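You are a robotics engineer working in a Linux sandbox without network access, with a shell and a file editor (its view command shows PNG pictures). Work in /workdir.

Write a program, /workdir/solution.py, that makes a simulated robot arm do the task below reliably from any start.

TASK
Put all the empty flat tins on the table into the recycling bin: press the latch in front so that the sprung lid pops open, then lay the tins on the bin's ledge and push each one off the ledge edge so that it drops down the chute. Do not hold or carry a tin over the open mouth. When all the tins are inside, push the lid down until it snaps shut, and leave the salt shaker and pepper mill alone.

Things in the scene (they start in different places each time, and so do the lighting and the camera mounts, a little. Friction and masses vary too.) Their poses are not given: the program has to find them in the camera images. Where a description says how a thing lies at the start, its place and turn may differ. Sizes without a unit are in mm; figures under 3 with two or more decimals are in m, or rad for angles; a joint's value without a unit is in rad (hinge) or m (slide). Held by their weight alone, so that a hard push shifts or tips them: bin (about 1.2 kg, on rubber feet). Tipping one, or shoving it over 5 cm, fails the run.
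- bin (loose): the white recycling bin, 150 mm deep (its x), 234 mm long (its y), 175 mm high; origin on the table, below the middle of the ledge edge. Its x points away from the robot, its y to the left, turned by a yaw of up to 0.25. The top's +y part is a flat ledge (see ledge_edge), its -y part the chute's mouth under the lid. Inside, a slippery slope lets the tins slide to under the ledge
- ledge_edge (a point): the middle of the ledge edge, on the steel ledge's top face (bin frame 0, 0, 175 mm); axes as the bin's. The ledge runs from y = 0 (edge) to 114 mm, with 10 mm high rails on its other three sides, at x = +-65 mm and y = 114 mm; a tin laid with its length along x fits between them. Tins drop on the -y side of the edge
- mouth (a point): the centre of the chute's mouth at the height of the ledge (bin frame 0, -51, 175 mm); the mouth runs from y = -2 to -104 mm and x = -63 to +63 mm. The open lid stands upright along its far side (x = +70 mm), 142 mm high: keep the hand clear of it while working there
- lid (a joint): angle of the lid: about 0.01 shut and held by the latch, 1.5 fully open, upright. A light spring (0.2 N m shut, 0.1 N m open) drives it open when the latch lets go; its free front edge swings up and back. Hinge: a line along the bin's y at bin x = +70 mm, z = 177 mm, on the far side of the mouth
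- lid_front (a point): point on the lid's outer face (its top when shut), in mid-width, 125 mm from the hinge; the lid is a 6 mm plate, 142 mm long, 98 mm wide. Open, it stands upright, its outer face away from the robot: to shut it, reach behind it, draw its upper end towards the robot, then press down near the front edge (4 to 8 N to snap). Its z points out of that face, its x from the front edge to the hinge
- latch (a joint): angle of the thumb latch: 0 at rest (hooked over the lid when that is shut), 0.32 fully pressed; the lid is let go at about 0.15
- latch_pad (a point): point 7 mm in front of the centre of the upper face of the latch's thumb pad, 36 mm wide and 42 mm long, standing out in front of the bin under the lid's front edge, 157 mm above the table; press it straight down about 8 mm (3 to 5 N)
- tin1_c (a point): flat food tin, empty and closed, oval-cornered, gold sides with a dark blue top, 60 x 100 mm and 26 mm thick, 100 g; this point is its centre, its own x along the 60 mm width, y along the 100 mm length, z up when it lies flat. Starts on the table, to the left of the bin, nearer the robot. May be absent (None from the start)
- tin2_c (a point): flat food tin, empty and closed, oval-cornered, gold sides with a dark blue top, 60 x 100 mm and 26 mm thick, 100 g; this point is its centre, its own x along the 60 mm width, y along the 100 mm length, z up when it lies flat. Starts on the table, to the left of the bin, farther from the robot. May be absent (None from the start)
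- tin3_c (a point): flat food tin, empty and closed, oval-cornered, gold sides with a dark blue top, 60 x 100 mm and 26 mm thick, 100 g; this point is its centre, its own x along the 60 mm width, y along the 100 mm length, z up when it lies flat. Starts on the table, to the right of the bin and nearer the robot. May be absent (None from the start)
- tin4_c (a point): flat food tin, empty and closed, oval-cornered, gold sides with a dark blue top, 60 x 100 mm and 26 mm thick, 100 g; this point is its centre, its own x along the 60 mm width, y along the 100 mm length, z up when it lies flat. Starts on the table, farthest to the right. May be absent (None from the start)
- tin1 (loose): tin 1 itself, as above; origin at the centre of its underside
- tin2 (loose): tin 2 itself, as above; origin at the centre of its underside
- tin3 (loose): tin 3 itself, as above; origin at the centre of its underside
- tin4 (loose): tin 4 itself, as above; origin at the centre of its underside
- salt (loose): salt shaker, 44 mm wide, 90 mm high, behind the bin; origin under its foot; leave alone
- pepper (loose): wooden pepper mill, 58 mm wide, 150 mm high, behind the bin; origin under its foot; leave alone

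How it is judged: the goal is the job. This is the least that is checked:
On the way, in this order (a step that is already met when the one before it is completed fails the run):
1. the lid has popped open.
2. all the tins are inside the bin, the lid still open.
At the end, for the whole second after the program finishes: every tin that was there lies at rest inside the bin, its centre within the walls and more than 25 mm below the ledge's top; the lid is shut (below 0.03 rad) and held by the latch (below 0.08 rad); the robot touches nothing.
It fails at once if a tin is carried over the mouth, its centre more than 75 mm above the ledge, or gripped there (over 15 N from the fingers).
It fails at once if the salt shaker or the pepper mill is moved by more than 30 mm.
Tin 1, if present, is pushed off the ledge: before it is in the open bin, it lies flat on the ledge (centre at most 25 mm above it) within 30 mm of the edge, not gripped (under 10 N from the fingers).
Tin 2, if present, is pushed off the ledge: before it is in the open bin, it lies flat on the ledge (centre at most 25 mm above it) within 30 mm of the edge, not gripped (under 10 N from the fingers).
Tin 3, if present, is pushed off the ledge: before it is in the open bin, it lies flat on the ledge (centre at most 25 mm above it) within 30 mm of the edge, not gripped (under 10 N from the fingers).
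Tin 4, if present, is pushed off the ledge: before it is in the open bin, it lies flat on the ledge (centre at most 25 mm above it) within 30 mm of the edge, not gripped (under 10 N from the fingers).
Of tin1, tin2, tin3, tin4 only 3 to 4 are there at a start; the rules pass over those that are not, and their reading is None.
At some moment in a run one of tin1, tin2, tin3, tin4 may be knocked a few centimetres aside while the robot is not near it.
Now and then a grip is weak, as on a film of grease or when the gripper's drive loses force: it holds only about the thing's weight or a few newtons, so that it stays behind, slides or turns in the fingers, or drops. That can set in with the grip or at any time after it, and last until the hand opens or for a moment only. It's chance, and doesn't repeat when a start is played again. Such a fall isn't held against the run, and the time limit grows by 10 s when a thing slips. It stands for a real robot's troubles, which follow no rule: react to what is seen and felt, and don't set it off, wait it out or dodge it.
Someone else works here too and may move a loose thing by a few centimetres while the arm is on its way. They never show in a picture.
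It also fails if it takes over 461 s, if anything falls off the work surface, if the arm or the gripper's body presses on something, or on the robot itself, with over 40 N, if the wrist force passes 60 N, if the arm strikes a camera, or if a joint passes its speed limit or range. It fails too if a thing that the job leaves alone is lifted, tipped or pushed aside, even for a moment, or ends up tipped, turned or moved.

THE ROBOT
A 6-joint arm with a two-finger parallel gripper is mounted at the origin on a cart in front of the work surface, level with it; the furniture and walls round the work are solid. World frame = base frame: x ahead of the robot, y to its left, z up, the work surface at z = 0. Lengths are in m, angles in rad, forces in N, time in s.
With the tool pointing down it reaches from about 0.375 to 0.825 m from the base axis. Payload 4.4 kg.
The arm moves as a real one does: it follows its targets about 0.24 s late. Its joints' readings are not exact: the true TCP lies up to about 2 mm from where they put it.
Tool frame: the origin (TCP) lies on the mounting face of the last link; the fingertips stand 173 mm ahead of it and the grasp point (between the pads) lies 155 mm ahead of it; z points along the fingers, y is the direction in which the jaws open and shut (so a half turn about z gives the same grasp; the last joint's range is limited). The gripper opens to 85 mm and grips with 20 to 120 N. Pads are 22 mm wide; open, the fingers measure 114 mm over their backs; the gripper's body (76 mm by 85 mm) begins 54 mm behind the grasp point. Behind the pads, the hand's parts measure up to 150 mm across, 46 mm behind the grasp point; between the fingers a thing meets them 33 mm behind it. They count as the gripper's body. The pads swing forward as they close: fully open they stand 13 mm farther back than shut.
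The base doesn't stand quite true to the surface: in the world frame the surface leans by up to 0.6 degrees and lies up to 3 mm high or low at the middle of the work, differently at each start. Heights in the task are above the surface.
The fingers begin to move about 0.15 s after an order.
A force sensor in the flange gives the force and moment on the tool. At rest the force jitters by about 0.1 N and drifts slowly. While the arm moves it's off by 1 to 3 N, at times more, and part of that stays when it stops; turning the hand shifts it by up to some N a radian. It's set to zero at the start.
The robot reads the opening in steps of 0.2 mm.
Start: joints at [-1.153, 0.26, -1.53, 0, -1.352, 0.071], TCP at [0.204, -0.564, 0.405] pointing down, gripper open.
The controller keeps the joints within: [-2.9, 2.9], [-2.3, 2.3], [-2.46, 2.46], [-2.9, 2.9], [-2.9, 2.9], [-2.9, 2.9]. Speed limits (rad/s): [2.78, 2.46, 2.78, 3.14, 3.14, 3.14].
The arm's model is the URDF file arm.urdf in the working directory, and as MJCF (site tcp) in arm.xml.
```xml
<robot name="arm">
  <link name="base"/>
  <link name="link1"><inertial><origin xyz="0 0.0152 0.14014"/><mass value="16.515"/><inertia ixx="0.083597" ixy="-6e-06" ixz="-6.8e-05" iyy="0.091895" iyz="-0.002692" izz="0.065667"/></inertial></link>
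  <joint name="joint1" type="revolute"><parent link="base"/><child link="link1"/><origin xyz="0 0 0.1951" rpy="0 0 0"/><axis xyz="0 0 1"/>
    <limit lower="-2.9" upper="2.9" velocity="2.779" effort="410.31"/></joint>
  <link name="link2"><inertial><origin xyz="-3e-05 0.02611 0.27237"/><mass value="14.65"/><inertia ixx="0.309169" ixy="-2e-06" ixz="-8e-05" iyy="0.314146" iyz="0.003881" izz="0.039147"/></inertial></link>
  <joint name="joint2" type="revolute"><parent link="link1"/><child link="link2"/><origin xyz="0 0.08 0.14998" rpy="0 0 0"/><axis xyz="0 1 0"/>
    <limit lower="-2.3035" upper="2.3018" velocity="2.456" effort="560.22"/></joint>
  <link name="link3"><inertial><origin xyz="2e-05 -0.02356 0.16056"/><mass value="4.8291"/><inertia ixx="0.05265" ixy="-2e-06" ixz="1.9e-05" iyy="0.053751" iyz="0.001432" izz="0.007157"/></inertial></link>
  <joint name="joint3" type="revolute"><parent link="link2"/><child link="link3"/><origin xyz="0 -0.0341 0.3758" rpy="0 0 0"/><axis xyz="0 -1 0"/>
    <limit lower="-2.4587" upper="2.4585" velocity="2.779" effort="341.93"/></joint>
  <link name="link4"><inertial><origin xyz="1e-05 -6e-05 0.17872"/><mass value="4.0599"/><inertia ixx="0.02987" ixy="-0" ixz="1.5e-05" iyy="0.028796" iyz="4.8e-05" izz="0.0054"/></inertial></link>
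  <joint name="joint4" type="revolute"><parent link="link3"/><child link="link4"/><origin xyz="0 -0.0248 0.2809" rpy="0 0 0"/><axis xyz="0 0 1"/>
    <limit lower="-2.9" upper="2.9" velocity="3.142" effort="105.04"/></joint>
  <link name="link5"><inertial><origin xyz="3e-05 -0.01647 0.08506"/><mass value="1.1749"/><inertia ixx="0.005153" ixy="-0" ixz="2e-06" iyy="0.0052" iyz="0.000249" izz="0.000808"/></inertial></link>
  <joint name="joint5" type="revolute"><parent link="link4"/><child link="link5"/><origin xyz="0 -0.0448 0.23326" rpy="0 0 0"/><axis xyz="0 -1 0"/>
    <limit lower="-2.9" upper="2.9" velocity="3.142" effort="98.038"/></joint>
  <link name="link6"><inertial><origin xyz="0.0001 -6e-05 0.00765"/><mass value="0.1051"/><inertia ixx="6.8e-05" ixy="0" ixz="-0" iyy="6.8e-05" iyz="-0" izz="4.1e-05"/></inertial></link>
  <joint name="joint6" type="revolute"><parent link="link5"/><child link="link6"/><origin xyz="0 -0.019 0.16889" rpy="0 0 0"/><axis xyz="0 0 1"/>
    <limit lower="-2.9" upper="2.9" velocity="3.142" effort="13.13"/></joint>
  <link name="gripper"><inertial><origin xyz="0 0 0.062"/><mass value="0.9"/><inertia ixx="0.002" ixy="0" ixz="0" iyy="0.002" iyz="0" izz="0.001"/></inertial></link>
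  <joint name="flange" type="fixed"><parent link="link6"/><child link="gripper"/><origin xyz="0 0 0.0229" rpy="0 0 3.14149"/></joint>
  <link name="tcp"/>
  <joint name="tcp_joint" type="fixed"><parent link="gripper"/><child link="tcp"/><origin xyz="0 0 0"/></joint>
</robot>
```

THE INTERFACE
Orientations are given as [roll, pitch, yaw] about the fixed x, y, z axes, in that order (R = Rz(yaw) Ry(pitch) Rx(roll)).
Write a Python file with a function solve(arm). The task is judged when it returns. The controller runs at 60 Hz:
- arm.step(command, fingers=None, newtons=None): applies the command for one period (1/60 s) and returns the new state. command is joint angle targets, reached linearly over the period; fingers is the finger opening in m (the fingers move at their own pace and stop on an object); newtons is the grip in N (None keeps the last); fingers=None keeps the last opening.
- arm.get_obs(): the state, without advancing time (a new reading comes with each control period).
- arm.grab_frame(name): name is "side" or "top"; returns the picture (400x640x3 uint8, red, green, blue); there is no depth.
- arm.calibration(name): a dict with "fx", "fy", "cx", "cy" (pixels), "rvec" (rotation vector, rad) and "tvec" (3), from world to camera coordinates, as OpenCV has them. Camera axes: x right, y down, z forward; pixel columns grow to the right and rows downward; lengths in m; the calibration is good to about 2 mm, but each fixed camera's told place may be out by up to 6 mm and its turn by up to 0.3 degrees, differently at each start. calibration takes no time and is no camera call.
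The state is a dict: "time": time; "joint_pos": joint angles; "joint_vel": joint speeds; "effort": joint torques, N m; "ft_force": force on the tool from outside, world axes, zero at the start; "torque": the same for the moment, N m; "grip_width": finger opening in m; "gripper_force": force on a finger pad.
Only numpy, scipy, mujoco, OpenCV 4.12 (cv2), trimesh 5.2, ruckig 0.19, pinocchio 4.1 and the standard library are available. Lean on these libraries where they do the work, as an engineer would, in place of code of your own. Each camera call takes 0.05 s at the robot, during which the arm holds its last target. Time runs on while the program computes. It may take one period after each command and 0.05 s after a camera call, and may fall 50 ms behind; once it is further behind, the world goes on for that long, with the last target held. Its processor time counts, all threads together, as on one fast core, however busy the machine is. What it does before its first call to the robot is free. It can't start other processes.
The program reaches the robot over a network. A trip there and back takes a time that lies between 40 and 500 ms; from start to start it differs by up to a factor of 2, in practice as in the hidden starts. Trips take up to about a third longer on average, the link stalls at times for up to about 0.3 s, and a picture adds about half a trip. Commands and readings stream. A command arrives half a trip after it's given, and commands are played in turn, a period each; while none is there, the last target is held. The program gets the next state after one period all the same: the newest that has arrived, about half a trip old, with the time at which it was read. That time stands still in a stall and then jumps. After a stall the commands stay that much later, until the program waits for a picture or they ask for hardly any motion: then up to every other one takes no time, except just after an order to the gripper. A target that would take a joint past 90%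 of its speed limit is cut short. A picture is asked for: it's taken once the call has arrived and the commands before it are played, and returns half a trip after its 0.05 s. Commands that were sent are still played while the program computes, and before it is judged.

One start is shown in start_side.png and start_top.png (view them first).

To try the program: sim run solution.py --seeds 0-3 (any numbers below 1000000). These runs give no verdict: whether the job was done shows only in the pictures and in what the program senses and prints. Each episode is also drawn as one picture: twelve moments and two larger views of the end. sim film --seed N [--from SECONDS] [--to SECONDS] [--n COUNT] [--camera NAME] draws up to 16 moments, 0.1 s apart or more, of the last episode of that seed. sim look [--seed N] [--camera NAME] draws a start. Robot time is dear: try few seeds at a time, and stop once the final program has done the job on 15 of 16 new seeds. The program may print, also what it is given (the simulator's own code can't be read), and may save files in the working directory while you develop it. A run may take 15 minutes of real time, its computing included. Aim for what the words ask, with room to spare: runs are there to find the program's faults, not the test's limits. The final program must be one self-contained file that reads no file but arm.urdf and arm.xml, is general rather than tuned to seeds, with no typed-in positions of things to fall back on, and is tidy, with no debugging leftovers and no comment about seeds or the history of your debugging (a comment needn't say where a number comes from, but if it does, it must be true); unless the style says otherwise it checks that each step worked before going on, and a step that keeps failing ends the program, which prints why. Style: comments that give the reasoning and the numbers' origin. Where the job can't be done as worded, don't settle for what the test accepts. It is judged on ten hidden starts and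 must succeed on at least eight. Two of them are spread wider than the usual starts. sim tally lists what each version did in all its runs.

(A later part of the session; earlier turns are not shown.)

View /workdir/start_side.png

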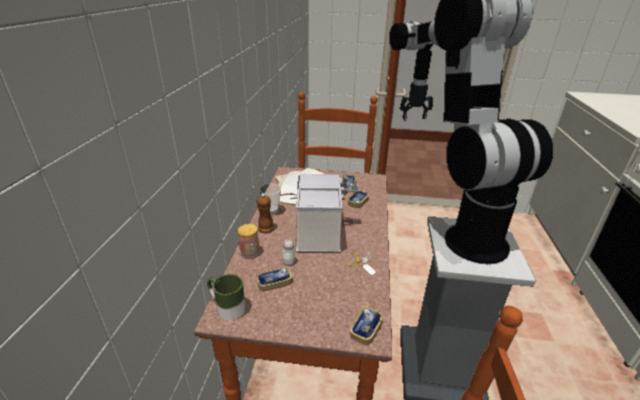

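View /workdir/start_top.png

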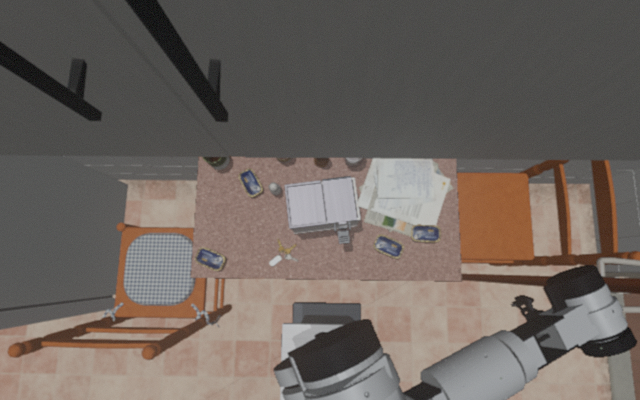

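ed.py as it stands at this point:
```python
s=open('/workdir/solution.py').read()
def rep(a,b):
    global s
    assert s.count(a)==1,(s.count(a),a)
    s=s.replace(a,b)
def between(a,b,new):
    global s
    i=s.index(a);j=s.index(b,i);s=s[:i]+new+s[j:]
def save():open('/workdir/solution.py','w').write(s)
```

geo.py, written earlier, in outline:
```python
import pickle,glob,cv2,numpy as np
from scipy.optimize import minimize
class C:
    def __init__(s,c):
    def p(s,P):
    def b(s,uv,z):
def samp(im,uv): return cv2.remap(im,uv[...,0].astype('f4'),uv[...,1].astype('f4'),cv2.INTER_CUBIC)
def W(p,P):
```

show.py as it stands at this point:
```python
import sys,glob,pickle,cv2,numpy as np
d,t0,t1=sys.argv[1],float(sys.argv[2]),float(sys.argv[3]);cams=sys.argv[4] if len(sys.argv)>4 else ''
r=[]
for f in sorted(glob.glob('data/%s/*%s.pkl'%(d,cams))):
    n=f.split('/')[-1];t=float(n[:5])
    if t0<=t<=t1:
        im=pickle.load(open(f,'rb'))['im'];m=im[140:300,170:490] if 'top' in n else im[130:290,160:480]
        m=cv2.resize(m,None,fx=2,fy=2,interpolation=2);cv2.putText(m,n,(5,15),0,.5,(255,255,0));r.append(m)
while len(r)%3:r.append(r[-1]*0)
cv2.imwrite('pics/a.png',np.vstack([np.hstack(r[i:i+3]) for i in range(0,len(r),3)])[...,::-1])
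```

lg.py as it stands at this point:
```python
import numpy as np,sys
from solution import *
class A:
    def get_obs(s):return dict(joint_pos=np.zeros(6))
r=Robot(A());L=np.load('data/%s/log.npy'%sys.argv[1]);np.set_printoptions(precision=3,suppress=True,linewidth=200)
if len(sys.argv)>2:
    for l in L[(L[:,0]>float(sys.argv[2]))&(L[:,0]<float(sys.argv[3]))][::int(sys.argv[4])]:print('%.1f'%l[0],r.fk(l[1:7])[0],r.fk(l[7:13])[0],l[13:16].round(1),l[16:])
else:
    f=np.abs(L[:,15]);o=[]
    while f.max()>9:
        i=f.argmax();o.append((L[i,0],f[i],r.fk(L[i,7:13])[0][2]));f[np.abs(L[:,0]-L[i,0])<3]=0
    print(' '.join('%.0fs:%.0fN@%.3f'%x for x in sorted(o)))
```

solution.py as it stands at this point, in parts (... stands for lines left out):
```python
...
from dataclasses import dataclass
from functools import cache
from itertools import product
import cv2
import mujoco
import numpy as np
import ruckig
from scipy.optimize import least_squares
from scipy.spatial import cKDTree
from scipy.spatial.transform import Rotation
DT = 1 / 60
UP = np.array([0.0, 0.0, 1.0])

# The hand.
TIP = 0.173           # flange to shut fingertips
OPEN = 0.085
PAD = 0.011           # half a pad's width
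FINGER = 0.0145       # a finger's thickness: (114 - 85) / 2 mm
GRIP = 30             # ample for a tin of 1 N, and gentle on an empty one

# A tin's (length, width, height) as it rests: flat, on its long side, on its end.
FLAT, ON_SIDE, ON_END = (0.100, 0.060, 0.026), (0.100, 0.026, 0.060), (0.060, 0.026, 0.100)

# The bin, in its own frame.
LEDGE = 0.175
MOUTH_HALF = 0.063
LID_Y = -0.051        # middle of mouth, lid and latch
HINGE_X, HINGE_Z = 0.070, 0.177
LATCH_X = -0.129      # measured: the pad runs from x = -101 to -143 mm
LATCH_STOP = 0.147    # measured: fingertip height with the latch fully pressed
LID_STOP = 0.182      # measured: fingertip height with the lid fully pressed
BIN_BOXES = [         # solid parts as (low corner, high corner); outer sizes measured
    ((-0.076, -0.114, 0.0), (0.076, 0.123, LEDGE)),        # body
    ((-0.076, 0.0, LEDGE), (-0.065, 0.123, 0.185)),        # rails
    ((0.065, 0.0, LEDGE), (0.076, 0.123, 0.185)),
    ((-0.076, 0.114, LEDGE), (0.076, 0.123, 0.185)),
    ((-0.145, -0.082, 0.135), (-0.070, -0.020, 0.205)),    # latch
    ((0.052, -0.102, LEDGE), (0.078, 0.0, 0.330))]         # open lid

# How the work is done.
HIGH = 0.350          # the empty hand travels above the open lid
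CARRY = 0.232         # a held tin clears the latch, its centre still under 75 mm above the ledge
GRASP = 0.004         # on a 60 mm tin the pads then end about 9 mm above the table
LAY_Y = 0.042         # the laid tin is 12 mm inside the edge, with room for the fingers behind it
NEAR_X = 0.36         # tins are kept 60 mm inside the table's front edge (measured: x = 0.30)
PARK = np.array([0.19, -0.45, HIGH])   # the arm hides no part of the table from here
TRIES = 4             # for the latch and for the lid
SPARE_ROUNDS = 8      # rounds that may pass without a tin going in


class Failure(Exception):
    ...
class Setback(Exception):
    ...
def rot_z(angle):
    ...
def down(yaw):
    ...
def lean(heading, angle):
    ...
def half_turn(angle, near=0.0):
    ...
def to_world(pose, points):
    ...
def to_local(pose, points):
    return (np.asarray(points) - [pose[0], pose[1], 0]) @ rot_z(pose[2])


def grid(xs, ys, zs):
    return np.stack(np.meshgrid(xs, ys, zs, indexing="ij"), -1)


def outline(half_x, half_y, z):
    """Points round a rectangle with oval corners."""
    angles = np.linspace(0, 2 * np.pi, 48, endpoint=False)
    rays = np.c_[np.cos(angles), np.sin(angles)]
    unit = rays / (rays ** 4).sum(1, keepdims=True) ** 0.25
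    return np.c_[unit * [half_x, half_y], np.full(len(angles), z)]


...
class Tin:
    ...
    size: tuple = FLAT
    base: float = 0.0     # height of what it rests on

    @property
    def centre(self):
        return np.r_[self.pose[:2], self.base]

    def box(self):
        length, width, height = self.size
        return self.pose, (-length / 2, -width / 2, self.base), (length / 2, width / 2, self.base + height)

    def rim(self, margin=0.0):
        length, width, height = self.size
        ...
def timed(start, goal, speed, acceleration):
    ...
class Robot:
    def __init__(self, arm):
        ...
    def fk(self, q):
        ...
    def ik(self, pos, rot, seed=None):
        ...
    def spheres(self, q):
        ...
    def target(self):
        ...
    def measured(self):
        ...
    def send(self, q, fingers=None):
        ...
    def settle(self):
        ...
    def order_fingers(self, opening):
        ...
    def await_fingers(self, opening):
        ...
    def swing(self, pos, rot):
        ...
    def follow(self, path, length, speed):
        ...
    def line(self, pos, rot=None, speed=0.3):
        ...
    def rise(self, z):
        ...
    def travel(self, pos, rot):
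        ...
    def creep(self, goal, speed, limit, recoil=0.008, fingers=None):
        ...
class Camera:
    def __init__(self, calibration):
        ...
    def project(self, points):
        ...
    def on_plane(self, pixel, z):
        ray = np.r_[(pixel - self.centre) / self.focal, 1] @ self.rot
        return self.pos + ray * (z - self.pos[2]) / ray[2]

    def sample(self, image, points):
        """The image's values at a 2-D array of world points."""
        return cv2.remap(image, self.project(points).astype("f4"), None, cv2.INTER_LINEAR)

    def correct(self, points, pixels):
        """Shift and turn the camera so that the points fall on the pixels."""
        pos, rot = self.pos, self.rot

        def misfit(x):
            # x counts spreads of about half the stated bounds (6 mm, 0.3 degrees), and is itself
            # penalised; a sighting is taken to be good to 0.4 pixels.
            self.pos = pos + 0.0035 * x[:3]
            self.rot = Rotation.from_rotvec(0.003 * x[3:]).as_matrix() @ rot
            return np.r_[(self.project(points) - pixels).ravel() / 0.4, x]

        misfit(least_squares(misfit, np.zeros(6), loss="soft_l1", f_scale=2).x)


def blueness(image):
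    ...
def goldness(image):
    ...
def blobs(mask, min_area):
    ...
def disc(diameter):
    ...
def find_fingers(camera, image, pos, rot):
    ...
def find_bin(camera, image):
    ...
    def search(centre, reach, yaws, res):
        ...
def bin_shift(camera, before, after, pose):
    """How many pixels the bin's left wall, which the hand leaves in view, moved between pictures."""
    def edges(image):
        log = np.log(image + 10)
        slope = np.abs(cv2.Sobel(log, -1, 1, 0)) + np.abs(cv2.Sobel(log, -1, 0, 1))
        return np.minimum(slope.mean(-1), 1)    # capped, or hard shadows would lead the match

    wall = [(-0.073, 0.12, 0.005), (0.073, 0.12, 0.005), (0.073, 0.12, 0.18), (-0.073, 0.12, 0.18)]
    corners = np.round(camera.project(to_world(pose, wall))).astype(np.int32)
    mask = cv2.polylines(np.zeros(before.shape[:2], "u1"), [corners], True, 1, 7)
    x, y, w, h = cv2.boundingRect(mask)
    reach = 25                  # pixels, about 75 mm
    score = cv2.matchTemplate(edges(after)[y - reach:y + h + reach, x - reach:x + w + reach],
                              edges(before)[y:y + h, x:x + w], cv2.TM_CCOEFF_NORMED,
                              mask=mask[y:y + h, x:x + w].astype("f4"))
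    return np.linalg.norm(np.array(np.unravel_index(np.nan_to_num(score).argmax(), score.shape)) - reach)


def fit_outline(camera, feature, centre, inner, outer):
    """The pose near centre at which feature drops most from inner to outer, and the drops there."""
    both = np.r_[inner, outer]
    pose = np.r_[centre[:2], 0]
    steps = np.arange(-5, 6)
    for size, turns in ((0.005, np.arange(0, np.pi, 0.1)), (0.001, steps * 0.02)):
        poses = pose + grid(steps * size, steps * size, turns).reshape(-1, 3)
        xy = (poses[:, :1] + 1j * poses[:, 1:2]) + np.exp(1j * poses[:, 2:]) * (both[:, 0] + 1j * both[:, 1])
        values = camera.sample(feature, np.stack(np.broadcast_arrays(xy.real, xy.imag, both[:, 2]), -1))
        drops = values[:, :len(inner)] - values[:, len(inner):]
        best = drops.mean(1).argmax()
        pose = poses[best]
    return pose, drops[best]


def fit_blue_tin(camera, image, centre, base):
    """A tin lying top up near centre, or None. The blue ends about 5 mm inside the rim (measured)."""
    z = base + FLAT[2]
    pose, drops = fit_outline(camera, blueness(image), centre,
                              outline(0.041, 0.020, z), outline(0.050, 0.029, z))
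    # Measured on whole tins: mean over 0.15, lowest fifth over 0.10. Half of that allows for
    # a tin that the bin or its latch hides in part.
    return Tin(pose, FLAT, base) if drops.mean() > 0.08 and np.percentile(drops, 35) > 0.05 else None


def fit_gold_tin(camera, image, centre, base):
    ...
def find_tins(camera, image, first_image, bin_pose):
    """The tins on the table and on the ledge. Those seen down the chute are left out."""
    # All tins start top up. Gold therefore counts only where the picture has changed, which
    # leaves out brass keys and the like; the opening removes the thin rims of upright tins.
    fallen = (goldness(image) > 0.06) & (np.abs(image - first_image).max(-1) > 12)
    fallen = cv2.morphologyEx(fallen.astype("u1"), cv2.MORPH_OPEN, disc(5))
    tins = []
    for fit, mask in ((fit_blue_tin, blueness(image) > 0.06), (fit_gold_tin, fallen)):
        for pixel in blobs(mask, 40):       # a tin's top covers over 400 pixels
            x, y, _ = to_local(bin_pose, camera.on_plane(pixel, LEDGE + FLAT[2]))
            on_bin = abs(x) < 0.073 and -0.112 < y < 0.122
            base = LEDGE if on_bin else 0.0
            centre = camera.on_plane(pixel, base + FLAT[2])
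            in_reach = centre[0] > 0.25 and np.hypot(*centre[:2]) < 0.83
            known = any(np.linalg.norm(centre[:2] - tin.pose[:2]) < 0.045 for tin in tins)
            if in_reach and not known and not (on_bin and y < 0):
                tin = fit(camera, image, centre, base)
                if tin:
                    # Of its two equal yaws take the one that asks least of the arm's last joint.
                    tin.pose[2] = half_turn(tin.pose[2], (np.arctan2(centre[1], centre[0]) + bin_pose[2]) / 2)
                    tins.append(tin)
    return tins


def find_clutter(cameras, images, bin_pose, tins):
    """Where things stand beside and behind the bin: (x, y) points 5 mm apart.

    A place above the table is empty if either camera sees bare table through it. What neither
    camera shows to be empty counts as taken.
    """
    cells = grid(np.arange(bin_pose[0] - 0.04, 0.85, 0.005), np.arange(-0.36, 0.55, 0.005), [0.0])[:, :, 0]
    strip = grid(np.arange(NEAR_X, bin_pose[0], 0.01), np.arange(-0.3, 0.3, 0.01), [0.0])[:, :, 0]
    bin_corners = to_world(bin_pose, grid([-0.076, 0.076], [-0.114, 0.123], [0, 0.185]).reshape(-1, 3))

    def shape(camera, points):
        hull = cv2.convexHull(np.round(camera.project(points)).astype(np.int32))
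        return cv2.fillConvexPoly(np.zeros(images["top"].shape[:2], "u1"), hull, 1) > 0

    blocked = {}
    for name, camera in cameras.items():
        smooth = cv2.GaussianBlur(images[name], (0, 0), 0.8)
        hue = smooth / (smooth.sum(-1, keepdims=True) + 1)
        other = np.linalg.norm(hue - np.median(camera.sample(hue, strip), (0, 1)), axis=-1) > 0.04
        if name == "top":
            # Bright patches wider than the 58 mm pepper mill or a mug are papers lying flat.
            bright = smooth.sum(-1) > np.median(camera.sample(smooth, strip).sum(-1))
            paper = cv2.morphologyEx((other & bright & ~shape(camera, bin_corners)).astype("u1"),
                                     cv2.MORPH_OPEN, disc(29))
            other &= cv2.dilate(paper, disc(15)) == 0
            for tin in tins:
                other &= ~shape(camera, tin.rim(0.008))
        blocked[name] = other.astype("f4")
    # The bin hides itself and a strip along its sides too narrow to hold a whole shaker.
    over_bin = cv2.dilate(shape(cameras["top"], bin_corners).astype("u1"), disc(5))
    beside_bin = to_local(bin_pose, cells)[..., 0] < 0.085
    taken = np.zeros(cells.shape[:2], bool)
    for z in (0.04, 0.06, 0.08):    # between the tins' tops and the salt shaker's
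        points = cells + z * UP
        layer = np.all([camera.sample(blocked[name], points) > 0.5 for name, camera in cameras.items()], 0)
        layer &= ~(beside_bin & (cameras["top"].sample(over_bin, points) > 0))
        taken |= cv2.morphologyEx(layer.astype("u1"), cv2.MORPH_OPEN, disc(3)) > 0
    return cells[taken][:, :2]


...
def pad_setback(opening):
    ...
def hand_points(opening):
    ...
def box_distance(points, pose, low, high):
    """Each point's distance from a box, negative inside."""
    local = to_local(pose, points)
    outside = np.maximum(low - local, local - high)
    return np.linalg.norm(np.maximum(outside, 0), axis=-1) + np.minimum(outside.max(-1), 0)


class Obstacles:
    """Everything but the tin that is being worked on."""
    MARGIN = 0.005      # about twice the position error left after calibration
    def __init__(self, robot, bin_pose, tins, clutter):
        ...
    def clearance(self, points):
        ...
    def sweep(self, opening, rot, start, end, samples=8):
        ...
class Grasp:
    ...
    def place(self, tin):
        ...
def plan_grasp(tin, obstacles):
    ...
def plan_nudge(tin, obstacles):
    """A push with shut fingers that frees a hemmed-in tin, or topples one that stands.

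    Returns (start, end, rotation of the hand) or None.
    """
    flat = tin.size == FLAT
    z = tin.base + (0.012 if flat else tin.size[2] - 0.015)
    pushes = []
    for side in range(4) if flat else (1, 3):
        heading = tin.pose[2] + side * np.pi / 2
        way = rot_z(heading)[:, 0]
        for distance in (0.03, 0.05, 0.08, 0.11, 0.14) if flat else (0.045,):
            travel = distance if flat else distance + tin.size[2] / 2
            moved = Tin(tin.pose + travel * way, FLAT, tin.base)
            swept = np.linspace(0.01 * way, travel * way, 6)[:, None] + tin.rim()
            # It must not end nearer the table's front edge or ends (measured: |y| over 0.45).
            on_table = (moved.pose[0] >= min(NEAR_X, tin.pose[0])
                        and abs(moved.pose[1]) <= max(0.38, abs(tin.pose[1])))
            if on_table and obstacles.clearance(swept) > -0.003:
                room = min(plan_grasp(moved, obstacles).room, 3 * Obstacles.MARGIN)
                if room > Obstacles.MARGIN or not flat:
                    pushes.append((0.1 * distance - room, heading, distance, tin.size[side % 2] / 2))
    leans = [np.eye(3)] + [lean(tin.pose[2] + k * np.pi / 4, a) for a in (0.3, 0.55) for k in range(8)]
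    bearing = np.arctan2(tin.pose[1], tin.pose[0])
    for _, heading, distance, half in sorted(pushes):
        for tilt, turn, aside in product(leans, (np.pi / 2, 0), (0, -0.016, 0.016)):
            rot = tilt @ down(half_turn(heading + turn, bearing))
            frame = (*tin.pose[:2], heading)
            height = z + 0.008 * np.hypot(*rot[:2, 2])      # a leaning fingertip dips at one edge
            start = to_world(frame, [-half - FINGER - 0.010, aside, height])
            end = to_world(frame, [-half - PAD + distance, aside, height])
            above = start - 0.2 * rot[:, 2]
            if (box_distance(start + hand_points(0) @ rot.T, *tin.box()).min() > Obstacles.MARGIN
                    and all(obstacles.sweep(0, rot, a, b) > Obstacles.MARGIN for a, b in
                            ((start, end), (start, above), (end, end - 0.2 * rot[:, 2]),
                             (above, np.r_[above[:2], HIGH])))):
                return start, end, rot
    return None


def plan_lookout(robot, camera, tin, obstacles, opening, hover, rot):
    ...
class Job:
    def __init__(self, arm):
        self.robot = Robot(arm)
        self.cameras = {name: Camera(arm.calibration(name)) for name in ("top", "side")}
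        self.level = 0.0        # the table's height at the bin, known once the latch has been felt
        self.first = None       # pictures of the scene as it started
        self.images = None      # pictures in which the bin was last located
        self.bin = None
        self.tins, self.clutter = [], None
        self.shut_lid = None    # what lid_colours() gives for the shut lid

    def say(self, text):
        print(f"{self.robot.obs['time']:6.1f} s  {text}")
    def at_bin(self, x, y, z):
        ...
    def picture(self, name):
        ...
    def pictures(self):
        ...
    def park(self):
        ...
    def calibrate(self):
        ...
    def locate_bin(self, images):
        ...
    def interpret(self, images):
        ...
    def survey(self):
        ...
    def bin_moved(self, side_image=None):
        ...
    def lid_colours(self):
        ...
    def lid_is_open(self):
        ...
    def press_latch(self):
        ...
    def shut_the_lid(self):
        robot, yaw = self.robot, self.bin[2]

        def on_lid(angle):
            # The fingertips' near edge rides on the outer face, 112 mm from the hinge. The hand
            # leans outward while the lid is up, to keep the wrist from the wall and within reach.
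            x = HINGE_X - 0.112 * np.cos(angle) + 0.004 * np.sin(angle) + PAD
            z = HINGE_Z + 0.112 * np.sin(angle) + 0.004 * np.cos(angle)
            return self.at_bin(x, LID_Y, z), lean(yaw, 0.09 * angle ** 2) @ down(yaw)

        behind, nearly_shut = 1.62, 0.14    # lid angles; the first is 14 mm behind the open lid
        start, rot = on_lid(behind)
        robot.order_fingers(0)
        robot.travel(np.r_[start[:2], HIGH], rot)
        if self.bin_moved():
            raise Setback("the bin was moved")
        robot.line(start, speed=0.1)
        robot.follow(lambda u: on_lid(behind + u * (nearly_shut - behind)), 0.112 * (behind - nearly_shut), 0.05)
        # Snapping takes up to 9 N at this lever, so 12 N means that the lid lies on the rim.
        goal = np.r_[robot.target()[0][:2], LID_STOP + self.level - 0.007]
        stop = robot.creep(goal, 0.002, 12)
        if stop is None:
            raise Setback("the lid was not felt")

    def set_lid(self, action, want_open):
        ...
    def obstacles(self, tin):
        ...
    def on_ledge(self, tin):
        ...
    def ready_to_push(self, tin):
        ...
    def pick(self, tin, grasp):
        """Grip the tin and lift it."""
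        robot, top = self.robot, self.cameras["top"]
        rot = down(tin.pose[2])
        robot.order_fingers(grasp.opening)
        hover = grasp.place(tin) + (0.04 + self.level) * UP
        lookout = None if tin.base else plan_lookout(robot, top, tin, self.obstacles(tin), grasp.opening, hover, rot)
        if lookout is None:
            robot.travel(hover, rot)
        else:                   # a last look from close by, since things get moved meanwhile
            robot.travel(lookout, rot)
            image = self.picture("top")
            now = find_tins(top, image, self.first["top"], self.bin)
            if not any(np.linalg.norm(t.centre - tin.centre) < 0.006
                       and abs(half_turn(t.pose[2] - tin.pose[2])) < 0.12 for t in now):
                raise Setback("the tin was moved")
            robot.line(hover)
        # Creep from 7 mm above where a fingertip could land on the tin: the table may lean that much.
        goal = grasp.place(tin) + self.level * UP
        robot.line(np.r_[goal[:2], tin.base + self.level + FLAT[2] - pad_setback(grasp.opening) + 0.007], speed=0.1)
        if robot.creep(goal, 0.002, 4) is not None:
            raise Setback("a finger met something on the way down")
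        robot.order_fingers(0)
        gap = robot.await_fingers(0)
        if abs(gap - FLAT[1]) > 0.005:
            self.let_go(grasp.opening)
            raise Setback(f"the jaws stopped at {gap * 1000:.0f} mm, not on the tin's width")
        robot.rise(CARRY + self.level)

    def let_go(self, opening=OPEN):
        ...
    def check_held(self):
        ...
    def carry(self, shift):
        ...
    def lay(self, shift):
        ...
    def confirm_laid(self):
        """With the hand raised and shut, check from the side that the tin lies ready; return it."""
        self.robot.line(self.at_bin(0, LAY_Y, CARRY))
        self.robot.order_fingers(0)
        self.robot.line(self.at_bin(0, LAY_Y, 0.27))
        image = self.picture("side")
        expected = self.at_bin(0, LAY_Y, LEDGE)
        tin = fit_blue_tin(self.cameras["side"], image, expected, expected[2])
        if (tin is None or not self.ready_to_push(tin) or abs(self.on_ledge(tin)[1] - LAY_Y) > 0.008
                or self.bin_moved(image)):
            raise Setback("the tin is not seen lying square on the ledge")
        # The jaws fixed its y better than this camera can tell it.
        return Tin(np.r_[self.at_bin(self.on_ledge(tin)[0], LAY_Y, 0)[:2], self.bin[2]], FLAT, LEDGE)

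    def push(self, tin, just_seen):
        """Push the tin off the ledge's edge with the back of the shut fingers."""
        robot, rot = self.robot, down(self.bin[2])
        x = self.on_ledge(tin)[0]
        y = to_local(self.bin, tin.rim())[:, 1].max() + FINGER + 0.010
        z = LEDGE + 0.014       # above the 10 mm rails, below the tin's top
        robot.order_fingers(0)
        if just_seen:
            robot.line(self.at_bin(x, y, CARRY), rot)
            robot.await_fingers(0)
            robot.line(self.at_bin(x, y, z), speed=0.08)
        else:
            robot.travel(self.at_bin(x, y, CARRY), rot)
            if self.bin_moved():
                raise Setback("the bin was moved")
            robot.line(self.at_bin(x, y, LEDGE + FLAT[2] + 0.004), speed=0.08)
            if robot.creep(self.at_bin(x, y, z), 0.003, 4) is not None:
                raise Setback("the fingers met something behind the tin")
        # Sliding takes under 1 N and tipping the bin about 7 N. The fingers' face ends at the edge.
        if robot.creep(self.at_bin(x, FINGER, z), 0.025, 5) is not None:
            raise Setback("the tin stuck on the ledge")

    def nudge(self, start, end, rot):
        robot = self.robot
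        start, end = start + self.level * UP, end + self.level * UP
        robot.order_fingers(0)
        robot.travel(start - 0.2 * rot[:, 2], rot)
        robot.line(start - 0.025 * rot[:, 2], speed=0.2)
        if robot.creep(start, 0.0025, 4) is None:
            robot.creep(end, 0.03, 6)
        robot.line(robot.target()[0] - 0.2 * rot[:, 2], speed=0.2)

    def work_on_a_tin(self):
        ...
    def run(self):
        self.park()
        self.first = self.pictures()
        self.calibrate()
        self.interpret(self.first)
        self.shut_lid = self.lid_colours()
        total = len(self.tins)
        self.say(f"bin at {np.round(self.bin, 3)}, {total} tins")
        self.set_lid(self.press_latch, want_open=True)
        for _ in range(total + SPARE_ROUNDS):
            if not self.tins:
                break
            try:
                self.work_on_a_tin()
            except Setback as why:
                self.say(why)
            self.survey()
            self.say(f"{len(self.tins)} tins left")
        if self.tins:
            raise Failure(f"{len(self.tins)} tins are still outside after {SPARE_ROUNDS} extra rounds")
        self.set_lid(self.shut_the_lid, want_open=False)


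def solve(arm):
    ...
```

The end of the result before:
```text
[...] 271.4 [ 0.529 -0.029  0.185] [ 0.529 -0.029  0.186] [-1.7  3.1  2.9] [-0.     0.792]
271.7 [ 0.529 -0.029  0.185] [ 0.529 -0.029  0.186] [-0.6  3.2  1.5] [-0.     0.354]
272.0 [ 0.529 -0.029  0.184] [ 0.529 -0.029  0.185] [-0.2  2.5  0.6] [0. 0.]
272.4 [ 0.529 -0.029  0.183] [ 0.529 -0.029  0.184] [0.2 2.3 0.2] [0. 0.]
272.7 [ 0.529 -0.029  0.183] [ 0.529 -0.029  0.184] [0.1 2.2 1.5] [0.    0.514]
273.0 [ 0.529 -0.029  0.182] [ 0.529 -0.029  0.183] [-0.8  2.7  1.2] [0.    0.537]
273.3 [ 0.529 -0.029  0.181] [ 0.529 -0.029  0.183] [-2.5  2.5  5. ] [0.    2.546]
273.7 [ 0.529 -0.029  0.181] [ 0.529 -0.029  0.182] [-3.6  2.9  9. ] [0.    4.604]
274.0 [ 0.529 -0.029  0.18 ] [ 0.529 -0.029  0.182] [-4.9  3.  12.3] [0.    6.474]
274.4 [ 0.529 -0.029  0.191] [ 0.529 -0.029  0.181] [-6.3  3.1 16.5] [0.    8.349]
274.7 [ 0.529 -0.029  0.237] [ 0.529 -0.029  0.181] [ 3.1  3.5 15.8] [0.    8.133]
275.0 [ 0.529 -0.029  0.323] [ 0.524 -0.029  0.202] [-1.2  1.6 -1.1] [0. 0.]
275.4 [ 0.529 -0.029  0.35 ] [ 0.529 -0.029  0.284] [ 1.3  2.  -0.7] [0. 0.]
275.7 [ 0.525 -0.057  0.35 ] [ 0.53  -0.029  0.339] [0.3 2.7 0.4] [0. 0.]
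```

```bash
cd /workdir; python - <<'E'
from ed import *
rep("GRIP = 30             # ample for a tin of 1 N, and gentle on an empty one","GRIP = 22             # ample for a 1 N tin; the closing pads press it down about as hard (measured)")
rep("LAY_Y = 0.042         # the laid tin is 12 mm inside the edge, with room for the fingers behind it","LAY_Y = 0.040         # the laid tin is 10 mm inside the edge, with room for the fingers behind it\nCLIMB = 0.005         # a push rises by this much, or the fingers' backs can wedge onto the tin")
# masked outline fit
rep('''    """The pose near centre at which feature drops most from inner to outer, and the drops there."""''','''    """The pose near centre at which feature drops most from inner to outer, and the drops there.

    Pixels that are NaN count as hidden. If under a third of the outline shows, the drops are zero.
    """''')
rep("""        best = drops.mean(1).argmax()
        pose = poses[best]
    return pose, drops[best]""","""        best = np.nansum(drops, 1).argmax()
        pose = poses[best]
    shown = drops[best][~np.isnan(drops[best])]
    return pose, shown if len(shown) >= len(inner) / 3 else np.zeros(1)""")
rep("""    # Measured on whole tins: mean over 0.15, lowest fifth over 0.10. Half of that allows for
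    # a tin that the bin or its latch hides in part.""","""    # Measured on tins: mean over 0.15, all but a fifth over 0.10. About half of that is asked.""")
rep('''    def correct(self, points, pixels):''','''    def covers(self, image, points):
        """Mask of the pixels that the convex hull of the points covers."""
        hull = cv2.convexHull(np.round(self.project(points)).astype(np.int32))
        return cv2.fillConvexPoly(np.zeros(image.shape[:2], "u1"), hull, 1) > 0

    def correct(self, points, pixels):''')
rep('''def outline(half_x''','''def corners(pose, low, high):
    return to_world(pose, list(product(*zip(low, high))))


def outline(half_x''')
rep("    corners = np.round(camera.project(to_world(pose, wall))).astype(np.int32)","    polygon = np.round(camera.project(to_world(pose, wall))).astype(np.int32)")
rep("[corners], True","[polygon], True")
rep("""    tins = []
    for fit, mask""","""    table_view = image.copy()       # the bin and its latch can hide part of a tin on the table
    for box in BIN_BOXES[:5]:
        table_view[camera.covers(image, corners(bin_pose, *box))] = np.nan
    tins = []
    for fit, mask""")
rep("tin = fit(camera, image, centre, base)","tin = fit(camera, image if on_bin else table_view, centre, base)")
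rep("for pixel in blobs(mask, 40):       # a tin's top covers over 400 pixels","for pixel in blobs(mask, 30):       # a whole tin covers about 450 pixels")
between("    bin_corners = to_world(bin_pose, grid(","    blocked = {}",'''    over_bin = cameras["top"].covers(images["top"], corners(bin_pose, BIN_BOXES[0][0], BIN_BOXES[3][1]))
''')
rep("~shape(camera, bin_corners)","~over_bin")
rep("~shape(camera, tin.rim(0.008))","~camera.covers(smooth, tin.rim(0.008))")
rep('cv2.dilate(shape(cameras["top"], bin_corners).astype("u1"), disc(5))','cv2.dilate(over_bin.astype("u1"), disc(5))')
rep("end = to_world(frame, [-half - PAD + distance, aside, height])","end = to_world(frame, [-half - PAD + distance, aside, height + CLIMB])")
rep("z = tin.base + (0.012 if flat else tin.size[2] - 0.015)","z = tin.base + (0.012 if flat else tin.size[2] - 0.018)")
rep("product(leans, (np.pi / 2, 0), (0, -0.016, 0.016))","product(leans, (0, np.pi / 2), (0, -0.016, 0.016))")
rep("MARGIN = 0.005      # about twice the position error left after calibration","MARGIN = 0.006      # 3 mm for what calibration leaves, 3 mm for the arm's wander (measured)")
# job
rep("""        self.shut_lid = None    # what lid_colours() gives for the shut lid
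""","""        self.shut_lid = None    # what lid_colours() gives for the shut lid
        self.missed = None      # the last tin that a close look did not find in its place
        self.pushed = 0
""")
rep('''    def box(self):''','''    def matches(self, other):
        """Whether two sightings agree well enough for the same grasp."""
        return (other is not None and np.linalg.norm(self.centre - other.centre) < 0.005
                and abs(half_turn(self.pose[2] - other.pose[2])) < 0.1)

    def box(self):''')
between("        lookout = None if tin.base else","        # Creep from 7 mm","""        # Take a last look from close by, since things get moved meanwhile. If such a look failed
        # although the tin has not moved since, the view was at fault, and touch alone must do.
        lookout = None
        if not tin.base and not tin.matches(self.missed):
            lookout = plan_lookout(robot, top, tin, self.obstacles(tin), grasp.opening, hover, rot)
        robot.travel(hover if lookout is None else lookout, rot)
        if lookout is not None:
            if not any(map(tin.matches, find_tins(top, self.picture("top"), self.first["top"], self.bin))):
                self.missed = tin
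                raise Setback("the tin was moved")
            robot.line(hover, speed=0.2)
""")
rep("""        robot.rise(CARRY + self.level)
""","""        if grasp.room < 0.025:      # a brisk start pulls the hand about 6 mm sideways (measured)
            robot.line(goal + 0.02 * UP, speed=0.03)
        robot.rise(CARRY + self.level)
""")
rep("""        if (tin is None or not self.ready_to_push(tin) or abs(self.on_ledge(tin)[1] - LAY_Y) > 0.008
""","""        # Looking along the ledge at a slant, this camera puts a tin 4 to 11 mm too near (measured).
        if (tin is None or not self.ready_to_push(tin) or abs(self.on_ledge(tin)[1] - 0.007 - LAY_Y) > 0.010
""")
rep("FINGER + 0.010\n        z = LEDGE + 0.014 ","FINGER + 0.013\n        z = LEDGE + 0.013 ")
rep("""self.at_bin(x, FINGER, z), 0.025, 5) is not None:
            raise Setback("the tin stuck on the ledge")
""","""self.at_bin(x, FINGER, z + CLIMB), 0.025, 5) is not None:
            raise Setback("the tin stuck on the ledge")
        self.pushed += 1
""")
rep("""        robot.line(robot.target()[0] - 0.2 * rot[:, 2], speed=0.2)""","""        for distance, speed in ((0.02, 0.03), (0.18, 0.2)):
            robot.line(robot.target()[0] - distance * rot[:, 2], speed=speed)""")
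rep("""        # Snapping takes up to 9 N at this lever, so 12 N means that the lid lies on the rim.""","""        # Snapping takes up to 9 N at this lever, so 14 N means that the lid lies on the rim.""")
rep("""        stop = robot.creep(goal, 0.002, 12)
        if stop is None:""","""        if robot.creep(goal, 0.002, 14) is None:""")
rep('''    # The lid

''','''    def mouth_is_blocked(self):
        """From the side, does a tin hide the top 20 mm of the chute's far wall?"""
        wall = to_world(self.bin, grid(np.linspace(-0.045, 0.045, 20), [-0.104], np.linspace(0.155, 0.17, 4)))
        colours = self.cameras["side"].sample(self.images["side"], wall[:, 0] + self.level * UP)
        return np.mean((goldness(colours) > 0.1) | (blueness(colours) > 0.1)) > 0.4

    # The lid

''')
rep("""            self.say(f"{len(self.tins)} tins left")
""","""            if self.mouth_is_blocked():
                raise Failure("a tin is stuck in the mouth")
            self.say(f"tins left: {len(self.tins)}")
""")
rep("""        self.set_lid(self.shut_the_lid""","""        if self.pushed < total:
            self.say(f"only {self.pushed} of {total} tins were pushed in, but no other is to be seen")
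        self.set_lid(self.shut_the_lid""")
save()
E
cat > t4.py <<'E'
from solution import *
import geo,time,sys
class A:
    def __init__(s,d):s.d=d
    def get_obs(s):return s.d['obs']
    def calibration(s,n):return s.d['cal'][n]
rng=np.random.default_rng(0);out=[]
for k in (1,4,9,8):
    d=geo.D[k];j=Job(A(d));j.first={n:d['img'][n][0].astype('f4') for n in d['img']};j.interpret(j.first);print(len(j.tins));j.tins=[]
    m=np.full((500,800,3),255,'u1');px=lambda P:np.int32(np.c_[400-P[:,1]*1e3,(0.78-P[:,0])*1e3])
    for b in BIN_BOXES:cv2.polylines(m,[cv2.convexHull(px(corners(j.bin,*b)))],True,(0,0,0))
    for u in px(j.clutter):cv2.circle(m,tuple(u),1,(128,128,128))
    n=0;st=[0,0,0];tm=0
    while n<50:
        p=to_world(j.bin,[rng.uniform(-.2,.04),rng.uniform(-.22,.24),0]);t=Tin(np.r_[p[:2],half_turn(rng.uniform(0,3.14))])
        if box_distance(t.rim(),j.bin,*BIN_BOXES[0]).min()<0 or p[0]<.33:continue
        o=j.obstacles(t)
        if plan_grasp(t,o).room>o.MARGIN:c=0
        else:
            t0=time.time();c=1 if plan_nudge(t,o) else 2;tm=max(tm,time.time()-t0)
        st[c]+=1;n+=1
        if c:cv2.polylines(m,[px(t.rim())],True,[None,(255,0,0),(0,0,255)][c])
    print(j.bin,st,tm);out.append(m)
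cv2.imwrite('pics/a.png',np.vstack([np.hstack(out[:2]),np.hstack(out[2:])]))
E
time python t4.py
python - <<'E'
import numpy as np
from solution import *
class A:
    def get_obs(s):return dict(joint_pos=np.zeros(6))
r=Robot(A())
for d in 'r53194 r23848 r59253'.split():
    L=np.load('data/%s/log.npy'%d);z=np.array([r.fk(l[1:7])[0][2] for l in L]);zz=np.round(z,4);v,c=np.unique(zz[(z>.184)&(z<.197)],return_counts=True);m=zz==v[c.argmax()];print(d,v[c.argmax()],L[m,17].max(),L[m,15].max())
E
```

View /workdir/pics/a.png

```text
3
[ 0.60539695  0.08515793 -0.248     ] [37, 8, 5] 1.446202278137207
4
[ 0.54700562  0.13114244 -0.208     ] [37, 7, 6] 1.0946264266967773
4
[0.62942255 0.06499763 0.128     ] [35, 11, 4] 1.3011181354522705
3
[0.57553409 0.13607368 0.144     ] [35, 11, 4] 1.2068185806274414
r53194 0.1929 32.557484954595566 9.074715653118572
r23848 0.1884 32.55167797207832 4.287955199030536
r59253 0.1891 32.5570710003376 8.991177285011961

real	0m42.623s
user	0m38.508s
sys	0m3.335s
```

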